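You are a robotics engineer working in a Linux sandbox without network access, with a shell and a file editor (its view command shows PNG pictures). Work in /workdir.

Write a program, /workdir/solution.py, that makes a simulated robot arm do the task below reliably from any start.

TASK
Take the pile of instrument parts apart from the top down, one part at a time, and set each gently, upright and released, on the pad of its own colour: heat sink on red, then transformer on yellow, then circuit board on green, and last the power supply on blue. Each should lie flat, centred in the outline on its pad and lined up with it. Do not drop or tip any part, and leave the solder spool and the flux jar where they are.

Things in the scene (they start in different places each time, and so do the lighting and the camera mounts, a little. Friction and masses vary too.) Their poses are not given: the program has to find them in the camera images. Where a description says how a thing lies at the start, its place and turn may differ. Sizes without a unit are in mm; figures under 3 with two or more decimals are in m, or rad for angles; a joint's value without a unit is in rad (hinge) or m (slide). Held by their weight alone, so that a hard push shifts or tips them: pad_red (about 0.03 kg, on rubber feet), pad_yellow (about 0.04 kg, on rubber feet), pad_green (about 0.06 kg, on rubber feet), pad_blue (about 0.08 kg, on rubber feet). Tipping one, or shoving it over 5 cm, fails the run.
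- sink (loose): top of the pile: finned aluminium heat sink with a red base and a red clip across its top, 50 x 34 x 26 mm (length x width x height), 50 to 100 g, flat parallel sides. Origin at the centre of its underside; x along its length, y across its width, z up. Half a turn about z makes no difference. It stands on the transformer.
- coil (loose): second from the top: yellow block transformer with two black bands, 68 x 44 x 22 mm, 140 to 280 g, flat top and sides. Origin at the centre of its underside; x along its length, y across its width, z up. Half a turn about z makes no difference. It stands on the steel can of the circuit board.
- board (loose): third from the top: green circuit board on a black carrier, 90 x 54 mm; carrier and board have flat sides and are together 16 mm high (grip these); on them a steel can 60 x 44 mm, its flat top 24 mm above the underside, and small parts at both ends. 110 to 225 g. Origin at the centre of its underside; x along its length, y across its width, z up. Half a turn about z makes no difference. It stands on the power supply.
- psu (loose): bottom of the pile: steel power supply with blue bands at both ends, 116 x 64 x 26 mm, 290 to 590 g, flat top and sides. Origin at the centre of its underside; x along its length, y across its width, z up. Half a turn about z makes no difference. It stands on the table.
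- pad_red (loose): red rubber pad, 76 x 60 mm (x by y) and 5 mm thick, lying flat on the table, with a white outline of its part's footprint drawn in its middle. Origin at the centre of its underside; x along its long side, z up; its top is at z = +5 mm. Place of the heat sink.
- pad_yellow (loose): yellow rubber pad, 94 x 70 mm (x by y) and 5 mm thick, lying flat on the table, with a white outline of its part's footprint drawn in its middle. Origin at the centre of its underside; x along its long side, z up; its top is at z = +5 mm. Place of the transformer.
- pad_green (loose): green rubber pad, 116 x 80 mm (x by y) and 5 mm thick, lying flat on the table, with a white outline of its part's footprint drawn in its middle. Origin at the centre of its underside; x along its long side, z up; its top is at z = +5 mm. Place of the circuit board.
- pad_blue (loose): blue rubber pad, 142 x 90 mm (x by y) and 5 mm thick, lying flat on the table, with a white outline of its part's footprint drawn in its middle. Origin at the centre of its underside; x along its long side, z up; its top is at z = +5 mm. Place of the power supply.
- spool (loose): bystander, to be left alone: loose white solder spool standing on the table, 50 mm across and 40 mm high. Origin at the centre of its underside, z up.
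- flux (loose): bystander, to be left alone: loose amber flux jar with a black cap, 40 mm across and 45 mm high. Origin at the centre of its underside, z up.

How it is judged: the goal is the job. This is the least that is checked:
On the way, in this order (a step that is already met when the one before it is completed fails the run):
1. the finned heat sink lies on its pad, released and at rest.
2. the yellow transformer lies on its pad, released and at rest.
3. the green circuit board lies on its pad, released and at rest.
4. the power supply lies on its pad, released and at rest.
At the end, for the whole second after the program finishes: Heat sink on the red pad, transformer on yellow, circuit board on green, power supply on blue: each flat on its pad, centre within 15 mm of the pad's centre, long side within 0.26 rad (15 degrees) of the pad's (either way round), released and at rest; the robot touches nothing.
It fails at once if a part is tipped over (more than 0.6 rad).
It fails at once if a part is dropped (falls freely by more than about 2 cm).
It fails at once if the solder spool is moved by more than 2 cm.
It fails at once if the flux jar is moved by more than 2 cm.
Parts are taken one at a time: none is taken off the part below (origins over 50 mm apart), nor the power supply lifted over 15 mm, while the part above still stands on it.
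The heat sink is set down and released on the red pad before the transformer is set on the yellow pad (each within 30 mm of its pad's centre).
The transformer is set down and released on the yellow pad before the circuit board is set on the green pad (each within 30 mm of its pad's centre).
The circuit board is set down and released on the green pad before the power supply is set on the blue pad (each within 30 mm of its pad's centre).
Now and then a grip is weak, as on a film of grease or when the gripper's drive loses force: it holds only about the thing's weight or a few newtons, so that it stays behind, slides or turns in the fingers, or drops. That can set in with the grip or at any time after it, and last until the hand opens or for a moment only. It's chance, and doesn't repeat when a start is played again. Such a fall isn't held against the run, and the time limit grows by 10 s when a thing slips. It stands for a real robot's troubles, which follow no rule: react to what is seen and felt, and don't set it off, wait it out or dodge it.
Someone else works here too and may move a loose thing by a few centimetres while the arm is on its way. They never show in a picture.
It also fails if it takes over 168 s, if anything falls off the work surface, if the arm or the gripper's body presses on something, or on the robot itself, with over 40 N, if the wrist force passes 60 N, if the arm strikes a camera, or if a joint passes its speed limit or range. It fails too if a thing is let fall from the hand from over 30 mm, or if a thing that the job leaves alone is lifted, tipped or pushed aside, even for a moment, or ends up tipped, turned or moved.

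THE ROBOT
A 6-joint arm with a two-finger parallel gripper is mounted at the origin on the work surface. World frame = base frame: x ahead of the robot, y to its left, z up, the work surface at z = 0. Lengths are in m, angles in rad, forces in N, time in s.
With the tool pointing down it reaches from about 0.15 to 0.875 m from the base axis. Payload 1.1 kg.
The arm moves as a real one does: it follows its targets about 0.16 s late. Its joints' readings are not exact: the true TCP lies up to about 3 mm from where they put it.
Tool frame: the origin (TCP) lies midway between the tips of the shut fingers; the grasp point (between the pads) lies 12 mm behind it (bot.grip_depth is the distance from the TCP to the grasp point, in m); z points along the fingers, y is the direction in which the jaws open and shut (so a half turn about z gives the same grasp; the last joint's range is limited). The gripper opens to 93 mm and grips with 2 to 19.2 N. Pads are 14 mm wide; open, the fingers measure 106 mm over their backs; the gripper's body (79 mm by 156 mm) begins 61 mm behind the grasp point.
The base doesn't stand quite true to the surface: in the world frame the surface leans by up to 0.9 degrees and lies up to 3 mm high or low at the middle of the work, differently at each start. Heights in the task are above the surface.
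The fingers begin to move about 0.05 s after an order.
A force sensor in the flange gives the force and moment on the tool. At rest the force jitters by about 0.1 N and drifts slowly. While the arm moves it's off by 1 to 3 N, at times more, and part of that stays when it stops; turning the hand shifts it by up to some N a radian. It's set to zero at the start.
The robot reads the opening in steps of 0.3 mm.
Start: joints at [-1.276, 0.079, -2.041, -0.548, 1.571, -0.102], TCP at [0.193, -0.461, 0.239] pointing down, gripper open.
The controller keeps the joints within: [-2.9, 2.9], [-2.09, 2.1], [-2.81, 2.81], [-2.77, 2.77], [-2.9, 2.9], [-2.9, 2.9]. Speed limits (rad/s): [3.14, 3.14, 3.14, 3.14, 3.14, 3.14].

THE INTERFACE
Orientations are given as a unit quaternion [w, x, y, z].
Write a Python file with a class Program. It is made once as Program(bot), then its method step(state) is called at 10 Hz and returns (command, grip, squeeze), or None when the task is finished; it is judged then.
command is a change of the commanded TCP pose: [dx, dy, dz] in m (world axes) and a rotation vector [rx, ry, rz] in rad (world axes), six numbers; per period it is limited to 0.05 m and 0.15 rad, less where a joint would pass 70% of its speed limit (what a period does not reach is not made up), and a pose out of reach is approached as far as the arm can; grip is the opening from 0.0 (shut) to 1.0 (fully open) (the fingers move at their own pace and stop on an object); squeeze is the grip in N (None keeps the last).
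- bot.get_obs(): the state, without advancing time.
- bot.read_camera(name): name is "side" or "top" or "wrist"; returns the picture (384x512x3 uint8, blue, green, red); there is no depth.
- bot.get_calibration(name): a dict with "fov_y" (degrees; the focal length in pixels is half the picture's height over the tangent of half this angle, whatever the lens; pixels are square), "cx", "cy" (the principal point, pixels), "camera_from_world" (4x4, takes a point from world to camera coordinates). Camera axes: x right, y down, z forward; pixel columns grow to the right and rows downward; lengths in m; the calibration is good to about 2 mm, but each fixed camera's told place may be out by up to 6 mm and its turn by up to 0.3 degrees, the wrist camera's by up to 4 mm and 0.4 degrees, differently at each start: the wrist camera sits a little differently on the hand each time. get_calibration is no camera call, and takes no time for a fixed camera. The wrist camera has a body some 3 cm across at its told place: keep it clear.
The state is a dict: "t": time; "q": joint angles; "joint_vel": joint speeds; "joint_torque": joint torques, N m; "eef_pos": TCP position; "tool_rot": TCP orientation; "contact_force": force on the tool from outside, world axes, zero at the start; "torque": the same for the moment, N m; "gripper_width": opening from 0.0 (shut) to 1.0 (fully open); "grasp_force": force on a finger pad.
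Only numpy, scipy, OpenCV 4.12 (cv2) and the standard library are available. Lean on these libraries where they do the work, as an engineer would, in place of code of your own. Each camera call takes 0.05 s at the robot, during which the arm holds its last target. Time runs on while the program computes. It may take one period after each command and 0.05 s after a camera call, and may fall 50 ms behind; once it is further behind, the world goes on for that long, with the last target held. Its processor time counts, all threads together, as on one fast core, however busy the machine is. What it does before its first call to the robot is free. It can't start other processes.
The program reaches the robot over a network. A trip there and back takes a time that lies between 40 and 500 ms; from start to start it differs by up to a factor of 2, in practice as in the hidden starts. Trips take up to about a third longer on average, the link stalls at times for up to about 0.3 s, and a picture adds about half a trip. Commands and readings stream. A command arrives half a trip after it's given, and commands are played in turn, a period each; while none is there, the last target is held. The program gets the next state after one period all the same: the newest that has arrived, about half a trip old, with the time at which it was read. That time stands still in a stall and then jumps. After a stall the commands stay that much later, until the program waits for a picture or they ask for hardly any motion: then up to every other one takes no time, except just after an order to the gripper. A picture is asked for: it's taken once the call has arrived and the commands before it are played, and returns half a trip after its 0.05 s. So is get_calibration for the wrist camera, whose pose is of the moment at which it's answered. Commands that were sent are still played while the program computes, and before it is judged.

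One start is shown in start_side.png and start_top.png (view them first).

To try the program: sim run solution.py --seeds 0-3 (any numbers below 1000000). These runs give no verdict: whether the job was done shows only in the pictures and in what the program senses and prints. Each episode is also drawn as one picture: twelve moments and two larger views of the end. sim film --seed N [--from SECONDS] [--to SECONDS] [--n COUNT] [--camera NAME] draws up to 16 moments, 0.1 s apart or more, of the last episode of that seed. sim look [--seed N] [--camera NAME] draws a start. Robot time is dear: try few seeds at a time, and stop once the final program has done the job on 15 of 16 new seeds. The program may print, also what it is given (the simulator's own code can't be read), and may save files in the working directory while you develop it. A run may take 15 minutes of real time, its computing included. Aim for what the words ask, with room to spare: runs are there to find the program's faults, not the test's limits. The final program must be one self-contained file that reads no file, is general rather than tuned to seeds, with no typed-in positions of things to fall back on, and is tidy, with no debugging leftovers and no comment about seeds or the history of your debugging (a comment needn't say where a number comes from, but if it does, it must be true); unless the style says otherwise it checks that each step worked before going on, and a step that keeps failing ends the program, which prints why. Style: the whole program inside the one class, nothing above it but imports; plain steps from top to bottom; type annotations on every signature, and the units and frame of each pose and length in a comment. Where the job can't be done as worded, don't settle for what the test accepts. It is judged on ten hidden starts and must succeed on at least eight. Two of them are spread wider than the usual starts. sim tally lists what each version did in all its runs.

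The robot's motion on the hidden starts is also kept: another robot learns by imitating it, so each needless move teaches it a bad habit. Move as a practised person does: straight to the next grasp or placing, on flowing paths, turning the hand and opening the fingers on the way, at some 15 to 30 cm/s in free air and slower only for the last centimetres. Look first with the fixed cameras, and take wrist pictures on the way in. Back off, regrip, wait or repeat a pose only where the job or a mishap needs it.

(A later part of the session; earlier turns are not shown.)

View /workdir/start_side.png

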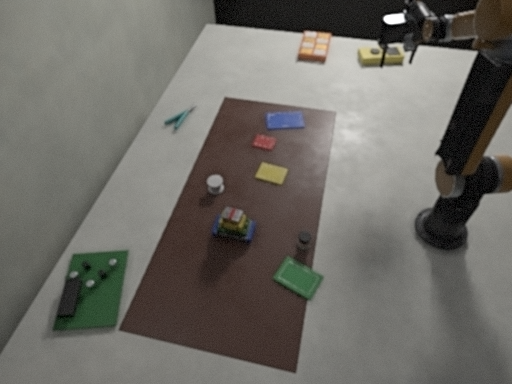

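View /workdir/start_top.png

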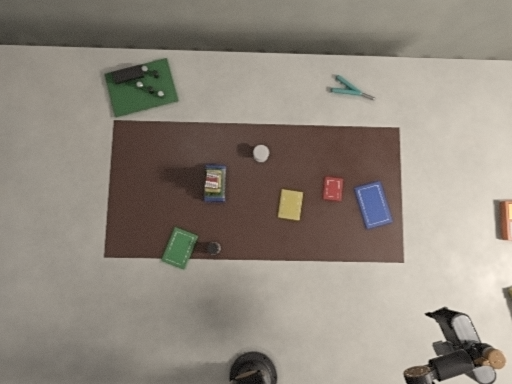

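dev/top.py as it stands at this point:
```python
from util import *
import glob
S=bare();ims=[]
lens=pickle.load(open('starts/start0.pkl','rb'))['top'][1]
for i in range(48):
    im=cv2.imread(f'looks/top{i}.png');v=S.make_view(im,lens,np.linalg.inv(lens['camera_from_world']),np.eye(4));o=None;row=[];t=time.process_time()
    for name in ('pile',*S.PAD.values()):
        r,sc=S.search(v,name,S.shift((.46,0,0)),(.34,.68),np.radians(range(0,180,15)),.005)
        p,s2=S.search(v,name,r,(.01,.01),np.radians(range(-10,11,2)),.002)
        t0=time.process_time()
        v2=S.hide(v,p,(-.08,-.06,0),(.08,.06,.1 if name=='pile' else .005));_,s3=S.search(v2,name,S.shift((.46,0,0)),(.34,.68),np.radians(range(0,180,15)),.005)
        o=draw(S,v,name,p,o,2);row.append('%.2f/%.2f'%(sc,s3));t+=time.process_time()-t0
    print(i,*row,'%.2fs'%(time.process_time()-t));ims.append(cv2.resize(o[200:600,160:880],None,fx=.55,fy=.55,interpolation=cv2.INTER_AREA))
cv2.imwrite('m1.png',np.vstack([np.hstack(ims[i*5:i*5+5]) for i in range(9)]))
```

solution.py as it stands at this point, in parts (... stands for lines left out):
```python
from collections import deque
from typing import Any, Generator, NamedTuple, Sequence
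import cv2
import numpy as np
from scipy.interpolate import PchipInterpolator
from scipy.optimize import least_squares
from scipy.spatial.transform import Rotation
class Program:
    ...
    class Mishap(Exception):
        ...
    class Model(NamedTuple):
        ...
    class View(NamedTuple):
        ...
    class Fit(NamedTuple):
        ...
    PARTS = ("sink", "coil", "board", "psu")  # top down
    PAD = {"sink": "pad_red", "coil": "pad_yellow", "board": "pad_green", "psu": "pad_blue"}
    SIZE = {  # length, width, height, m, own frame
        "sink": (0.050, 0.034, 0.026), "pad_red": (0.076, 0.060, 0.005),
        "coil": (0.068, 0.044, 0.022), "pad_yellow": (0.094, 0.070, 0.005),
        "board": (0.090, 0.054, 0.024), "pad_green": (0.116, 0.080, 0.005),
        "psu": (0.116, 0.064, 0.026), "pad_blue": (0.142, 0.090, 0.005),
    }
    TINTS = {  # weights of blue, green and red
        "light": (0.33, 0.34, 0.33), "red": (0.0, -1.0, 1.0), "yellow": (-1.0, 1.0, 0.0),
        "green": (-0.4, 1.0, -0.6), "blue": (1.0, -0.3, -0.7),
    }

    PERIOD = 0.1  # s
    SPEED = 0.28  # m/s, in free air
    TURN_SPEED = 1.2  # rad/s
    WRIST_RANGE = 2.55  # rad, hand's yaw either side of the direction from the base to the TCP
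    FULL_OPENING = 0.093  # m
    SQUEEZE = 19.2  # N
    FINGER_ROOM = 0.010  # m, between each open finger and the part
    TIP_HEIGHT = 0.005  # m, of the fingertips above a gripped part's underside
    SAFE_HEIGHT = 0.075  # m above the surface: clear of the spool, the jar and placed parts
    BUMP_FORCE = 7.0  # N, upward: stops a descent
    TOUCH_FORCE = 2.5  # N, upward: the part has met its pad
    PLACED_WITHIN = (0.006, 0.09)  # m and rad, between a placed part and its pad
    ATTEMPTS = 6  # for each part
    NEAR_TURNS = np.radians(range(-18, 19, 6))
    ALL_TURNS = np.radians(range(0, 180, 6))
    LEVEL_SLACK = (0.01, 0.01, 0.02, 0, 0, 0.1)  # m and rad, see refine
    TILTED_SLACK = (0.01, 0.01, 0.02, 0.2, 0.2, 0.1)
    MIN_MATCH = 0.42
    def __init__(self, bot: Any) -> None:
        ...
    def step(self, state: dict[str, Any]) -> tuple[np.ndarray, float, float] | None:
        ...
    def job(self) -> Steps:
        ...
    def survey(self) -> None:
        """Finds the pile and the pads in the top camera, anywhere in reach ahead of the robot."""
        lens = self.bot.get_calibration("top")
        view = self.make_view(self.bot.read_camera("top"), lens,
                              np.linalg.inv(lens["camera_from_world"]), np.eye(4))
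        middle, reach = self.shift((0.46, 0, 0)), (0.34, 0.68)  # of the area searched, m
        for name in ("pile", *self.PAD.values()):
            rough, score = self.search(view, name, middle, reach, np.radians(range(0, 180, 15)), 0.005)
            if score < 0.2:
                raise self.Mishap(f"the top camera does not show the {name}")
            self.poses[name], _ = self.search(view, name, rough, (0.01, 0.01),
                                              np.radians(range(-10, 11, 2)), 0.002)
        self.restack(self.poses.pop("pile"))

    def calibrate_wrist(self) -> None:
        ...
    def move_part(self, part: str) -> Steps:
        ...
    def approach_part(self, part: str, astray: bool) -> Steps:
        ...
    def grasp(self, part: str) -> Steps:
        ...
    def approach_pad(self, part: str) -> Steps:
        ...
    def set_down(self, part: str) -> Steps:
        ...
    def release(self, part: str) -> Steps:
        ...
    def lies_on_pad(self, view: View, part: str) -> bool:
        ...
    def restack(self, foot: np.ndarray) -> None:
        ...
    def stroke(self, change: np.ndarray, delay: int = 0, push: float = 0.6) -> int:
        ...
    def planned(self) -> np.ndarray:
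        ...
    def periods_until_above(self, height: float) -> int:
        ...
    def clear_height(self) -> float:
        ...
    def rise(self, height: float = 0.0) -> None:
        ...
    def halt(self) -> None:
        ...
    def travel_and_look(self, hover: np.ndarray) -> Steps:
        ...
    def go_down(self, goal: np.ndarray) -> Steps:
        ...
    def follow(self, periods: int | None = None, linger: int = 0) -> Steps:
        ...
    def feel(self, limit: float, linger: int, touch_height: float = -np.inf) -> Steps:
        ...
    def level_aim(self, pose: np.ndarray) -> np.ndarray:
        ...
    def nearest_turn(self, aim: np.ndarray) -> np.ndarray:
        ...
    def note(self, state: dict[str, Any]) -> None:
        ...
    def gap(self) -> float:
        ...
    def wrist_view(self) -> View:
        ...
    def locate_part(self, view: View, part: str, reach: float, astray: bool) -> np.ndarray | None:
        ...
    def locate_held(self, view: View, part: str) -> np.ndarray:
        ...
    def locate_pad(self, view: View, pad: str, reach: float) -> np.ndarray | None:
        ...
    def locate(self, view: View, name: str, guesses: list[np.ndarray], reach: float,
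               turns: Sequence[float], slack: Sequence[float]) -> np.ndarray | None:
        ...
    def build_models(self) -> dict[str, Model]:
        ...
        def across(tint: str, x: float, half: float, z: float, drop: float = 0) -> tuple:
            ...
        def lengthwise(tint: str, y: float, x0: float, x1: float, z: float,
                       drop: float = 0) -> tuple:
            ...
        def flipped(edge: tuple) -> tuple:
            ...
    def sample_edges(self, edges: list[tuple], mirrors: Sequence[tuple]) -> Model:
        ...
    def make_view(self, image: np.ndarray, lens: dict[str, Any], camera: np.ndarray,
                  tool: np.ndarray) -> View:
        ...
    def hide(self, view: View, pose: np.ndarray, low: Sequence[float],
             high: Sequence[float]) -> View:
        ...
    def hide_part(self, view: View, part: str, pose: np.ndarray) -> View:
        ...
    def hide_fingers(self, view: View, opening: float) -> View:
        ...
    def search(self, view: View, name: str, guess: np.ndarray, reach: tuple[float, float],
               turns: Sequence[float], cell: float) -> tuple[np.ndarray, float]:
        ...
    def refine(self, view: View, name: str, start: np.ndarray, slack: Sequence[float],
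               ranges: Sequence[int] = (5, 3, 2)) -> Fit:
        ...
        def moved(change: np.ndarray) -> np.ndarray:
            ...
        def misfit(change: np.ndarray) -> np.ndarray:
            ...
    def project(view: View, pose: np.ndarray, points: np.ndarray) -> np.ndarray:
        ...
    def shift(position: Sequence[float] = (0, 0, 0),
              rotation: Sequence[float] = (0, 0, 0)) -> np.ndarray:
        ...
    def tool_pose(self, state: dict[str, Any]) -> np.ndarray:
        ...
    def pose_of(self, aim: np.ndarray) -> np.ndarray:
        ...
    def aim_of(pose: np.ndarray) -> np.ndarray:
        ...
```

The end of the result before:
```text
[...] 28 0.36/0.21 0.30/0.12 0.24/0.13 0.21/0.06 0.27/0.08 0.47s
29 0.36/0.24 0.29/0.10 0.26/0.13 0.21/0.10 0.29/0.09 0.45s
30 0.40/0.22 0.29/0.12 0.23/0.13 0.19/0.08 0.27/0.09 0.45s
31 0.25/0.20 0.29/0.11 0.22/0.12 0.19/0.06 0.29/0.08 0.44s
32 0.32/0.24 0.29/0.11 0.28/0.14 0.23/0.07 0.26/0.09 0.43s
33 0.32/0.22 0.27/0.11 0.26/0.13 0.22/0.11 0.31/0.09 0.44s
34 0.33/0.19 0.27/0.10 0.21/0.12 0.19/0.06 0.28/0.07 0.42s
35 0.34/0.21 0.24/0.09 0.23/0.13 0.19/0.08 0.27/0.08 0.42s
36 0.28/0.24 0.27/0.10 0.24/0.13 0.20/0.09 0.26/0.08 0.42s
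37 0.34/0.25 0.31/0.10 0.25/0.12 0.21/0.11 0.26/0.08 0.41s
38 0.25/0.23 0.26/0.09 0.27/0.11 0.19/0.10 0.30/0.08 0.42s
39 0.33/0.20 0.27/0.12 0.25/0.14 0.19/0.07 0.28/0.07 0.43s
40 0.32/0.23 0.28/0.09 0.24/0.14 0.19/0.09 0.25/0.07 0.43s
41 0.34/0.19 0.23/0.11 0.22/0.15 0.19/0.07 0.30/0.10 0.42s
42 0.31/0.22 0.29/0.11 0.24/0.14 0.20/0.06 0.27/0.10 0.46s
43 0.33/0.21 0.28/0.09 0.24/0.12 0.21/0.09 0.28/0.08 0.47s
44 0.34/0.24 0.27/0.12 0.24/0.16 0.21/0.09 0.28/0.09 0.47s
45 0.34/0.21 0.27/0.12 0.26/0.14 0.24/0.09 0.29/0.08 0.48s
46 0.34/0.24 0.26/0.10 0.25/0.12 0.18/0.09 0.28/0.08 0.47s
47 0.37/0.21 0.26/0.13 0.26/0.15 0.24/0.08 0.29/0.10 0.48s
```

```bash
cd /workdir; python3 - <<'E'
s=open('solution.py').read()
s=s.replace('"yellow": (-1.0, 1.0, 0.0)','"yellow": (-1.0, 0.75, 0.25)')
s=s.replace('for name in ("pile", *self.PAD.values()):','for name in (*self.PAD.values(), "pile"):')
s=s.replace("if score < 0.2:","if score < 0.1:")
s=s.replace("""np.radians(range(-10, 11, 2)), 0.002)
""","""np.radians(range(-10, 11, 2)), 0.002)
            if name != "pile":
                view = self.hide_part(view, name, self.poses[name])
""")
open('solution.py','w').write(s)
s=open('dev/top.py').read()
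s=s.replace("('pile',*S.PAD.values())","(*S.PAD.values(),'pile')").replace("t+=time.process_time()-t0","t+=time.process_time()-t0;v=v if name=='pile' else S.hide_part(v,name,p)")
open('dev/top.py','w').write(s)
E
python3 dev/top.py
```

View /workdir/m1.png

```text
0 0.31/0.11 0.25/0.15 0.23/0.05 0.28/0.11 0.36/0.03 0.49s
1 0.29/0.10 0.28/0.13 0.24/0.06 0.30/0.08 0.42/0.04 0.47s
2 0.25/0.11 0.25/0.13 0.20/0.04 0.27/0.07 0.33/0.03 0.51s
3 0.29/0.12 0.23/0.12 0.25/0.05 0.28/0.07 0.35/0.04 0.49s
4 0.29/0.11 0.25/0.11 0.22/0.05 0.29/0.10 0.28/0.04 0.51s
5 0.26/0.12 0.24/0.13 0.22/0.05 0.24/0.09 0.39/0.04 0.51s
6 0.27/0.08 0.22/0.11 0.21/0.04 0.24/0.07 0.33/0.02 0.49s
7 0.29/0.10 0.27/0.10 0.24/0.05 0.29/0.08 0.35/0.03 0.49s
8 0.27/0.10 0.24/0.12 0.23/0.05 0.26/0.08 0.34/0.04 0.47s
9 0.27/0.10 0.24/0.14 0.22/0.07 0.26/0.10 0.36/0.05 0.48s
10 0.24/0.09 0.24/0.13 0.19/0.05 0.28/0.08 0.36/0.03 0.50s
11 0.26/0.11 0.26/0.14 0.24/0.06 0.29/0.09 0.44/0.04 0.48s
12 0.29/0.09 0.28/0.15 0.23/0.07 0.28/0.10 0.36/0.03 0.49s
13 0.29/0.10 0.24/0.14 0.22/0.04 0.25/0.06 0.30/0.03 0.48s
14 0.28/0.12 0.26/0.15 0.23/0.06 0.28/0.11 0.36/0.03 0.46s
15 0.27/0.08 0.25/0.15 0.22/0.06 0.29/0.10 0.41/0.02 0.49s
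16 0.27/0.11 0.25/0.13 0.22/0.06 0.27/0.09 0.42/0.08 0.49s
17 0.28/0.09 0.22/0.11 0.22/0.05 0.28/0.07 0.33/0.03 0.50s
18 0.26/0.11 0.24/0.14 0.23/0.06 0.33/0.09 0.43/0.07 0.49s
19 0.23/0.10 0.22/0.11 0.21/0.03 0.30/0.06 0.33/0.03 0.51s
20 0.24/0.08 0.24/0.11 0.22/0.05 0.28/0.09 0.34/0.08 0.47s
21 0.20/0.11 0.21/0.11 0.19/0.04 0.26/0.06 0.30/0.04 0.48s
22 0.27/0.10 0.24/0.13 0.22/0.06 0.29/0.11 0.38/0.03 0.50s
23 0.26/0.11 0.25/0.15 0.21/0.05 0.29/0.10 0.33/0.08 0.49s
24 0.25/0.11 0.26/0.09 0.23/0.05 0.26/0.07 0.32/0.02 0.52s
25 0.28/0.12 0.24/0.12 0.20/0.05 0.25/0.08 0.40/0.07 0.52s
26 0.28/0.11 0.25/0.13 0.21/0.06 0.27/0.06 0.34/0.03 0.48s
27 0.29/0.12 0.24/0.14 0.21/0.04 0.27/0.09 0.30/0.04 0.54s
28 0.30/0.12 0.24/0.13 0.21/0.05 0.27/0.08 0.38/0.04 0.50s
29 0.29/0.10 0.26/0.11 0.21/0.06 0.29/0.09 0.38/0.04 0.48s
30 0.29/0.12 0.22/0.13 0.19/0.06 0.27/0.09 0.41/0.05 0.48s
31 0.29/0.11 0.22/0.12 0.19/0.04 0.29/0.08 0.27/0.03 0.45s
32 0.29/0.11 0.29/0.11 0.23/0.05 0.26/0.09 0.34/0.03 0.48s
33 0.27/0.11 0.26/0.12 0.22/0.06 0.31/0.09 0.34/0.04 0.50s
34 0.27/0.10 0.21/0.12 0.19/0.04 0.28/0.07 0.34/0.02 0.47s
35 0.24/0.09 0.23/0.13 0.19/0.04 0.27/0.08 0.35/0.03 0.50s
36 0.27/0.10 0.24/0.13 0.20/0.05 0.26/0.08 0.30/0.02 0.49s
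37 0.31/0.10 0.25/0.11 0.21/0.06 0.26/0.08 0.36/0.04 0.46s
38 0.26/0.09 0.27/0.10 0.19/0.03 0.30/0.08 0.24/0.04 0.50s
39 0.27/0.12 0.25/0.14 0.19/0.03 0.28/0.07 0.35/0.08 0.49s
40 0.28/0.09 0.24/0.14 0.19/0.04 0.25/0.07 0.33/0.04 0.47s
41 0.23/0.11 0.22/0.15 0.19/0.05 0.30/0.10 0.35/0.04 0.50s
42 0.29/0.11 0.24/0.14 0.20/0.05 0.27/0.10 0.33/0.03 0.47s
43 0.28/0.09 0.23/0.12 0.21/0.05 0.28/0.08 0.35/0.03 0.50s
44 0.27/0.12 0.24/0.16 0.21/0.05 0.28/0.09 0.36/0.04 0.49s
45 0.27/0.12 0.27/0.13 0.24/0.05 0.29/0.08 0.35/0.03 0.50s
46 0.26/0.10 0.24/0.12 0.18/0.04 0.28/0.08 0.35/0.04 0.50s
47 0.26/0.13 0.26/0.16 0.24/0.05 0.29/0.10 0.38/0.04 0.48s
```

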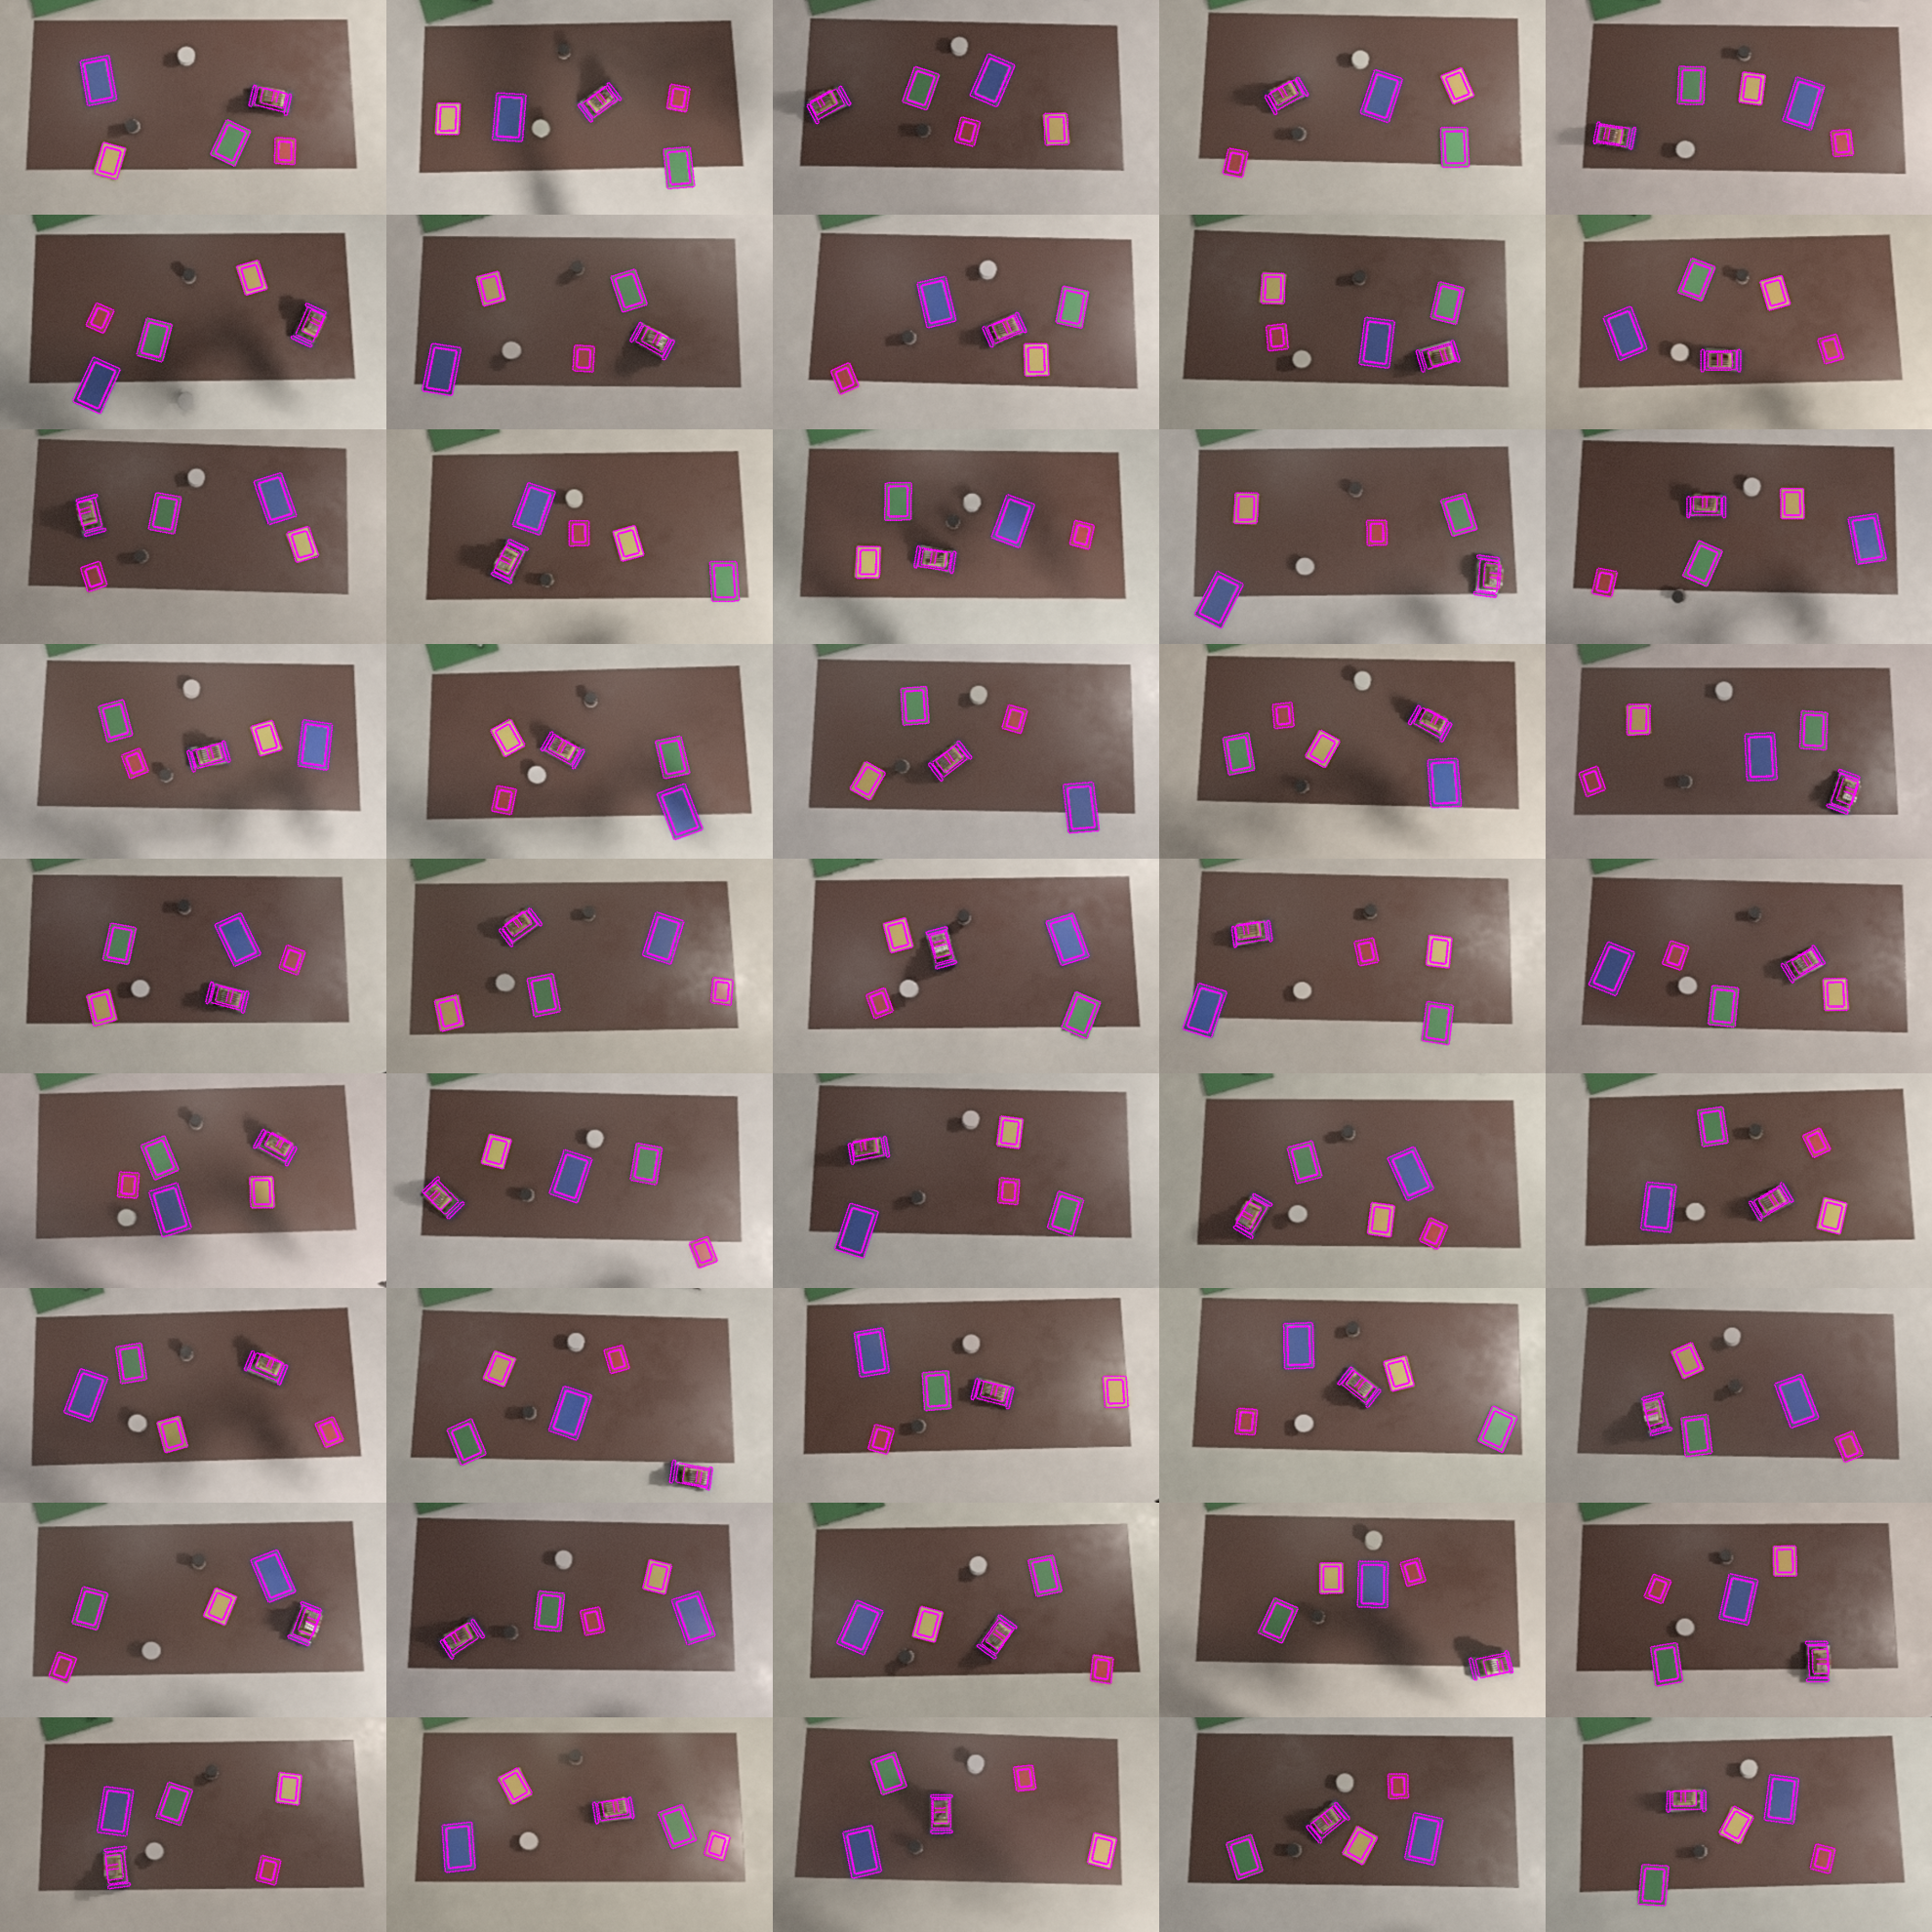

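```bash
cd /workdir; sed -i 's/for name in (\*self.PAD.values(), "pile"):/for name in (*reversed(self.PAD.values()), "pile"):/' solution.py; mkdir -p logs; cat > dev/wrap.txt <<'E'


import pickle, os, time
Base = Program
class Program(Base):
    def __init__(s, bot):
        s.L = dict(steps=[], fits=[], views=[])
        super().__init__(bot)
    def wrist_view(s):
        v = super().wrist_view()
        s.L['views'].append(dict(t=s.states[-1]['t'], im=v.image.astype(np.uint8), P=v.projection, eye=v.eye, tool=v.tool, gap=s.gap(), states=list(s.states)))
        return v
    def locate(s, view, name, guesses, reach, turns, slack):
        s.last = []
        r = super().locate(view, name, guesses, reach, turns, slack)
        f = max(s.last, key=lambda f: f.match)
        d = np.linalg.solve(guesses[0], f.pose)
        s.L['fits'].append(dict(view=len(s.L['views'])-1, name=name, guesses=guesses, reach=reach, turns=turns, slack=slack, pose=f.pose, ok=r is not None, match=f.match, doubt=f.doubt, clear=np.packbits(view.clear > 0), t=s.states[-1]['t'], held=s.held))
        if VERBOSE or r is None or np.linalg.norm(d[:2,3])>.018: print('  %.1f %-10s %s m%.2f d%.2f  delta %s yaw %.1f pitch %.1f' % (s.states[-1]['t'], name, 'ok' if r is not None else 'NO', f.match, f.doubt*1e3, (d[:3,3]*1e3).round(1), np.degrees(np.arctan2(d[1,0],d[0,0])), np.degrees(d[0,2])))
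        return r
    def refine(s, *a):
        f = super().refine(*a)
        if hasattr(s, 'last'): s.last.append(f)
        return f
    def lies_on_pad(s, view, part):
        r = super().lies_on_pad(view, part)
        d = np.linalg.solve(s.poses[s.PAD[part]], s.poses[part])
        print('%.1f placed? %s %s %s yaw %.1f' % (s.states[-1]['t'], part, r, (d[:3,3]*1e3).round(1), np.degrees(np.arcsin(d[1,0]))))
        return r
    def step(s, st):
        t = time.process_time()
        r = super().step(st)
        s.L['steps'].append((st, s.aim.copy(), s.opening, s.held is not None, time.process_time()-t))
        if r is None:
            fn = '/workdir/logs/%03d.pkl' % len(os.listdir('/workdir/logs'))
            pickle.dump(s.L, open(fn, 'wb')); print(fn)
        return r
E
cat > dev/run.sh <<'E'
#!/bin/bash
cd /workdir; (cat solution.py; echo "VERBOSE=${2:-0}"; cat dev/wrap.txt; [ -n "$3" ] && cat $3) > dev/logged.py; sim run dev/logged.py --seeds $1 | grep -v printed: | sed 's/(forces smoothed.*limit)//'
E
chmod +x dev/run.sh; dev/run.sh 1-2 1
```

```text
seed 1: stopped at 6.57 s: the program stopped with an error, or used up its computing time (6.57 s, 0.41 s of it while the program computed)
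  peaks : {'wrist_N': 1.84, 'joint_speed': 0.31}
    Traceback (most recent call last):
      File "/workdir/dev/logged.py", line 688, in step
        r = super().step(st)
      File "/workdir/dev/logged.py", line 98, in step
        next(self.steps)
        ~~~~^^^^^^^^^^^^
      File "/workdir/dev/logged.py", line 116, in job
        yield from self.move_part(part)
      File "/workdir/dev/logged.py", line 161, in move_part
        yield from self.set_down(part)
      File "/workdir/dev/logged.py", line 232, in set_down
        goal[5] = self.aim[5] + self.wrap(goal[5] - self.aim[5])
                                ^^^^^^^^^
    AttributeError: 'Program' object has no attribute 'wrap'. Did you mean: 'grasp'?
      3.5 sink       ok m0.93 d0.25  delta [-8.5 -4.6 -1. ] yaw 8.5 pitch 0.0
      6.5 sink       ok m0.75 d0.80  delta [ 1.  -0.3  0. ] yaw -0.0 pitch -1.3
      6.5 pad_red    ok m1.00 d0.13  delta [-7.9  4.6 -0.5] yaw 2.1 pitch -0.0
seed 2: stopped at 8.90 s: the program stopped with an error, or used up its computing time (8.9 s, 0.43 s of it while the program computed)
  peaks : {'wrist_N': 1.35, 'joint_speed': 0.34}; upsets: ['pad_red was moved 19 mm at 7.9 s']
    Traceback (most recent call last):
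      File "/workdir/dev/logged.py", line 688, in step
        r = super().step(st)
      File "/workdir/dev/logged.py", line 98, in step
        next(self.steps)
        ~~~~^^^^^^^^^^^^
      File "/workdir/dev/logged.py", line 116, in job
        yield from self.move_part(part)
      File "/workdir/dev/logged.py", line 161, in move_part
        yield from self.set_down(part)
      File "/workdir/dev/logged.py", line 232, in set_down
        goal[5] = self.aim[5] + self.wrap(goal[5] - self.aim[5])
                                ^^^^^^^^^
    AttributeError: 'Program' object has no attribute 'wrap'. Did you mean: 'grasp'?
      5.2 sink       ok m0.88 d0.37  delta [1.5 2.5 4.4] yaw 2.0 pitch 0.0
      8.9 sink       ok m0.73 d0.86  delta [-2.3 -0.  -5.1] yaw 0.0 pitch -0.5
      8.9 pad_red    ok m1.00 d0.14  delta [-11.1   4.2  -2.9] yaw -1.6 pitch -0.0
seed 1 drawn, picture: /workdir/pics/film_17_1.png
seed 2 drawn, picture: /workdir/pics/film_17_2.png
2 run
```

```bash
cd /workdir; sed -i 's/goal\[5\] = self.aim\[5\] + self.wrap(goal\[5\] - self.aim\[5\])/goal[5] = np.unwrap([self.aim[5], goal[5]])[1]/' solution.py; wc -l solution.py; dev/run.sh 1-2 1
```

```text
655 solution.py
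seed 1: ran (50.63 s, 0.51 s of it while the program computed)
  peaks : {'wrist_N': 20.94, 'joint_speed': 0.46}
      3.5 sink       ok m0.93 d0.25  delta [-8.5 -4.6 -0.9] yaw 8.6 pitch 0.0
      6.6 sink       ok m0.72 d0.78  delta [ 1.2 -0.3  0. ] yaw -0.0 pitch -1.4
      6.6 pad_red    ok m1.00 d0.13  delta [-7.9  4.6 -0.6] yaw 2.2 pitch -0.0
      8.7 sink       ok m0.76 d0.29  delta [ 1.  -0.6 -1.1] yaw -0.0 pitch 0.0
      8.8 pad_red    ok m1.00 d0.15  delta [ 0.6  0.8 -1. ] yaw -0.1 pitch -0.0
    8.8 placed? sink True [-1.6 -0.2  4.9] yaw -0.0
      10.8 coil       ok m0.84 d0.24  delta [ 1.4  1.6 -2.2] yaw -3.0 pitch 0.0
      14.6 coil       ok m0.62 d0.53  delta [ 7.9 -2.4  9.8] yaw 0.0 pitch -5.9
      14.6 pad_yellow ok m1.00 d0.17  delta [ 3.8 -5.9 -0.7] yaw -2.9 pitch 0.0
      15.9 coil       ok m0.50 d0.21  delta [-3.3  5.1 -0.4] yaw 0.3 pitch 0.0
      16.0 pad_yellow ok m0.97 d0.13  delta [ 0.3 -0.3 -0.3] yaw 0.1 pitch 0.0
    16.0 placed? coil False [-3.6  5.5  4.9] yaw 0.2
    coil, attempt 1: it does not lie in the outline on its pad
      16.9 coil       ok m0.69 d1.19  delta [-2.8 -0.2  0.9] yaw 177.4 pitch 1.8
      16.9 pad_yellow ok m1.00 d0.13  delta [-0.8  0.4 -1.8] yaw -0.1 pitch 0.0
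    16.9 placed? coil False [-4.1  4.6  2.9] yaw -0.1
      19.4 coil       ok m0.64 d0.97  delta [ 9.1 -2.3 13. ] yaw 0.0 pitch -6.5
      19.4 pad_yellow ok m1.00 d0.20  delta [0.4 0.4 0.4] yaw 0.1 pitch 0.0
      20.7 coil       ok m0.48 d0.23  delta [-3.6 -2.1  0.8] yaw 0.6 pitch 0.0
      20.8 pad_yellow ok m0.98 d0.09  delta [-0.9 -7.6  0.8] yaw 0.5 pitch 0.0
    20.8 placed? coil False [-2.6  5.6  5. ] yaw 0.1
    coil, attempt 2: it does not lie in the outline on its pad
      21.8 coil       ok m0.70 d1.17  delta [-3.1  1.6  1. ] yaw -2.2 pitch 3.1
      21.8 pad_yellow ok m0.97 d0.17  delta [-0.5  0.5 -0.3] yaw -0.1 pitch 0.0
    21.8 placed? coil False [-2.9  5.9  3.7] yaw 0.3
      24.4 coil       ok m0.59 d0.75  delta [ 8.7 -2.6 11.6] yaw 0.0 pitch -6.7
      24.4 pad_yellow ok m1.00 d0.20  delta [ 0.3 -0.2  0.7] yaw 0.1 pitch 0.0
      25.7 coil       ok m0.56 d0.19  delta [-3.3  3.4 -0.1] yaw 0.3 pitch 0.0
      25.8 pad_yellow ok m0.97 d0.10  delta [-0.4 -2.8 -0.2] yaw 0.2 pitch 0.0
    25.8 placed? coil False [-2.9  6.3  5.2] yaw 0.1
    coil, attempt 3: it does not lie in the outline on its pad
      26.6 coil       ok m0.70 d1.20  delta [ 4.5  2.5 13.5] yaw -3.3 pitch -5.9
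      26.6 pad_yellow ok m1.00 d0.17  delta [-0.4  0.5 -0.4] yaw -0.0 pitch 0.0
    26.6 placed? coil False [ 2.1  7.4 14.6] yaw -0.1
      29.4 coil       NO m0.41 d0.81  delta [-6.1  0.1 -6.3] yaw -0.0 pitch 5.1
      29.4 coil       ok m0.64 d1.42  delta [-9.7 -0.2 -6.7] yaw -0.0 pitch 26.0
      29.4 pad_yellow ok m1.00 d0.12  delta [ 0.5 -0.1  1.3] yaw -0.0 pitch 0.0
      31.3 coil       ok m0.72 d0.22  delta [ 0.7  0.4 -2.8] yaw -0.1 pitch 0.0
      31.4 pad_yellow ok m0.99 d0.13  delta [ 0.1 -0.5 -0.5] yaw -0.1 pitch 0.0
    31.4 placed? coil True [0.7 0.9 2.6] yaw 0.0
      33.9 board      ok m0.87 d0.13  delta [-0.4  0.8  1.6] yaw -5.4 pitch 0.0
      37.4 board      ok m0.44 d0.27  delta [-1.2  0.5 -2.2] yaw 0.0 pitch 0.9
      37.4 pad_green  ok m0.76 d0.13  delta [ 4.8 -7.4  3. ] yaw -0.6 pitch 0.0
      40.1 board      NO m0.30 d0.27  delta [ 2.3 -2.  -2.9] yaw -0.1 pitch 0.0
    board, attempt 1: it is not where it was set down
      40.9 board      ok m0.52 d0.69  delta [ 1.9 -1.5  6.7] yaw 1.6 pitch 1.5
      40.9 pad_green  ok m0.96 d0.14  delta [ 0.2 -0.1  1.1] yaw 0.1 pitch 0.0
    40.9 placed? board True [ 2.6 -1.6  2.4] yaw -0.1
      43.0 psu        ok m0.76 d0.10  delta [ 0.6 -1.6 -1.1] yaw -2.6 pitch 0.0
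      46.8 psu        ok m0.67 d0.52  delta [-0.9  0.4 -1.1] yaw -0.0 pitch 1.1
      46.8 pad_blue   ok m1.00 d0.17  delta [ 4.4 -5.8 -1.6] yaw -1.2 pitch 0.0
      48.6 psu        ok m0.85 d0.07  delta [ 1.2  0.8 -1. ] yaw 0.3 pitch 0.0
      48.8 pad_blue   NO m0.22 d10.00  delta [ 4.   0.3 -1.7] yaw -0.4 pitch 0.0
    48.8 placed? psu True [1.2 0.8 4. ] yaw 0.3
    All four parts lie on their pads.
    /workdir/logs/001.pkl
seed 2: ran (41.58 s, 0.42 s of it while the program computed)
  peaks : {'wrist_N': 8.65, 'joint_speed': 0.35}; upsets: ['pad_red was moved 19 mm at 7.9 s']
      5.2 sink       ok m0.88 d0.37  delta [1.6 2.3 4.3] yaw 2.0 pitch 0.0
      8.9 sink       ok m0.71 d0.85  delta [-1.3 -0.1 -3.8] yaw 0.0 pitch -1.1
      8.9 pad_red    ok m0.99 d0.14  delta [-11.1   4.1  -2.8] yaw -1.7 pitch -0.0
      10.9 sink       ok m0.89 d0.28  delta [1.3 0.1 0.2] yaw -0.2 pitch 0.0
      11.1 pad_red    ok m1.00 d0.16  delta [-0.3  0.4  0.6] yaw 0.1 pitch -0.0
    11.1 placed? sink True [-1.  -0.5  4.6] yaw 0.3
      13.7 coil       ok m0.89 d0.23  delta [ 1.5 -0.3 -4.1] yaw -4.1 pitch 0.0
      18.6 coil       ok m0.60 d1.05  delta [2.  0.1 2.3] yaw -0.0 pitch -1.1
      18.6 pad_yellow ok m0.99 d0.15  delta [-5.1  1.2 -4.1] yaw 6.5 pitch 0.0
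      20.9 coil       ok m0.60 d0.18  delta [ 0.3 -2.4 -2.8] yaw 0.4 pitch 0.0
      20.9 pad_yellow ok m0.95 d0.11  delta [-0.4 -0.4 -0.4] yaw 0.0 pitch 0.0
    20.9 placed? coil True [ 0.6 -2.   2.6] yaw 0.4
      24.5 board      ok m0.84 d0.15  delta [-1.2  0.6  2.2] yaw 4.5 pitch 0.0
      28.1 board      ok m0.66 d0.22  delta [-0.2 -0.1 -0.6] yaw -0.0 pitch 1.0
      28.1 pad_green  ok m0.98 d0.25  delta [ 7.4 -0.2  1.6] yaw 0.5 pitch -0.0
      30.1 board      ok m0.54 d0.20  delta [ 0.4  0.6 -2.8] yaw 0.2 pitch 0.0
      30.1 pad_green  ok m1.00 d0.08  delta [ 0.3  0.4 -1.5] yaw -0.1 pitch -0.0
    30.1 placed? board True [-0.7 -1.   3.7] yaw -0.3
      32.5 psu        ok m0.86 d0.11  delta [ 3.7  0.6 -0.4] yaw -4.8 pitch 0.0
      37.0 psu        ok m0.75 d0.31  delta [ 0.8  0.  -2.9] yaw -0.0 pitch -1.2
      37.0 pad_blue   ok m1.00 d0.26  delta [ 6.3  1.3 -2.8] yaw 0.6 pitch -0.0
      39.6 psu        ok m0.75 d0.09  delta [2.6 1.5 4. ] yaw -0.0 pitch 0.0
      39.7 pad_blue   NO m0.35 d10.00  delta [-4.   0.6 -0.6] yaw 0.0 pitch -0.0
    39.7 placed? psu True [-2.6 -1.5  9. ] yaw 0.0
    All four parts lie on their pads.
    /workdir/logs/000.pkl
seed 1 drawn, picture: /workdir/pics/film_19_1.png
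seed 2 drawn, picture: /workdir/pics/film_19_2.png
2 run
```

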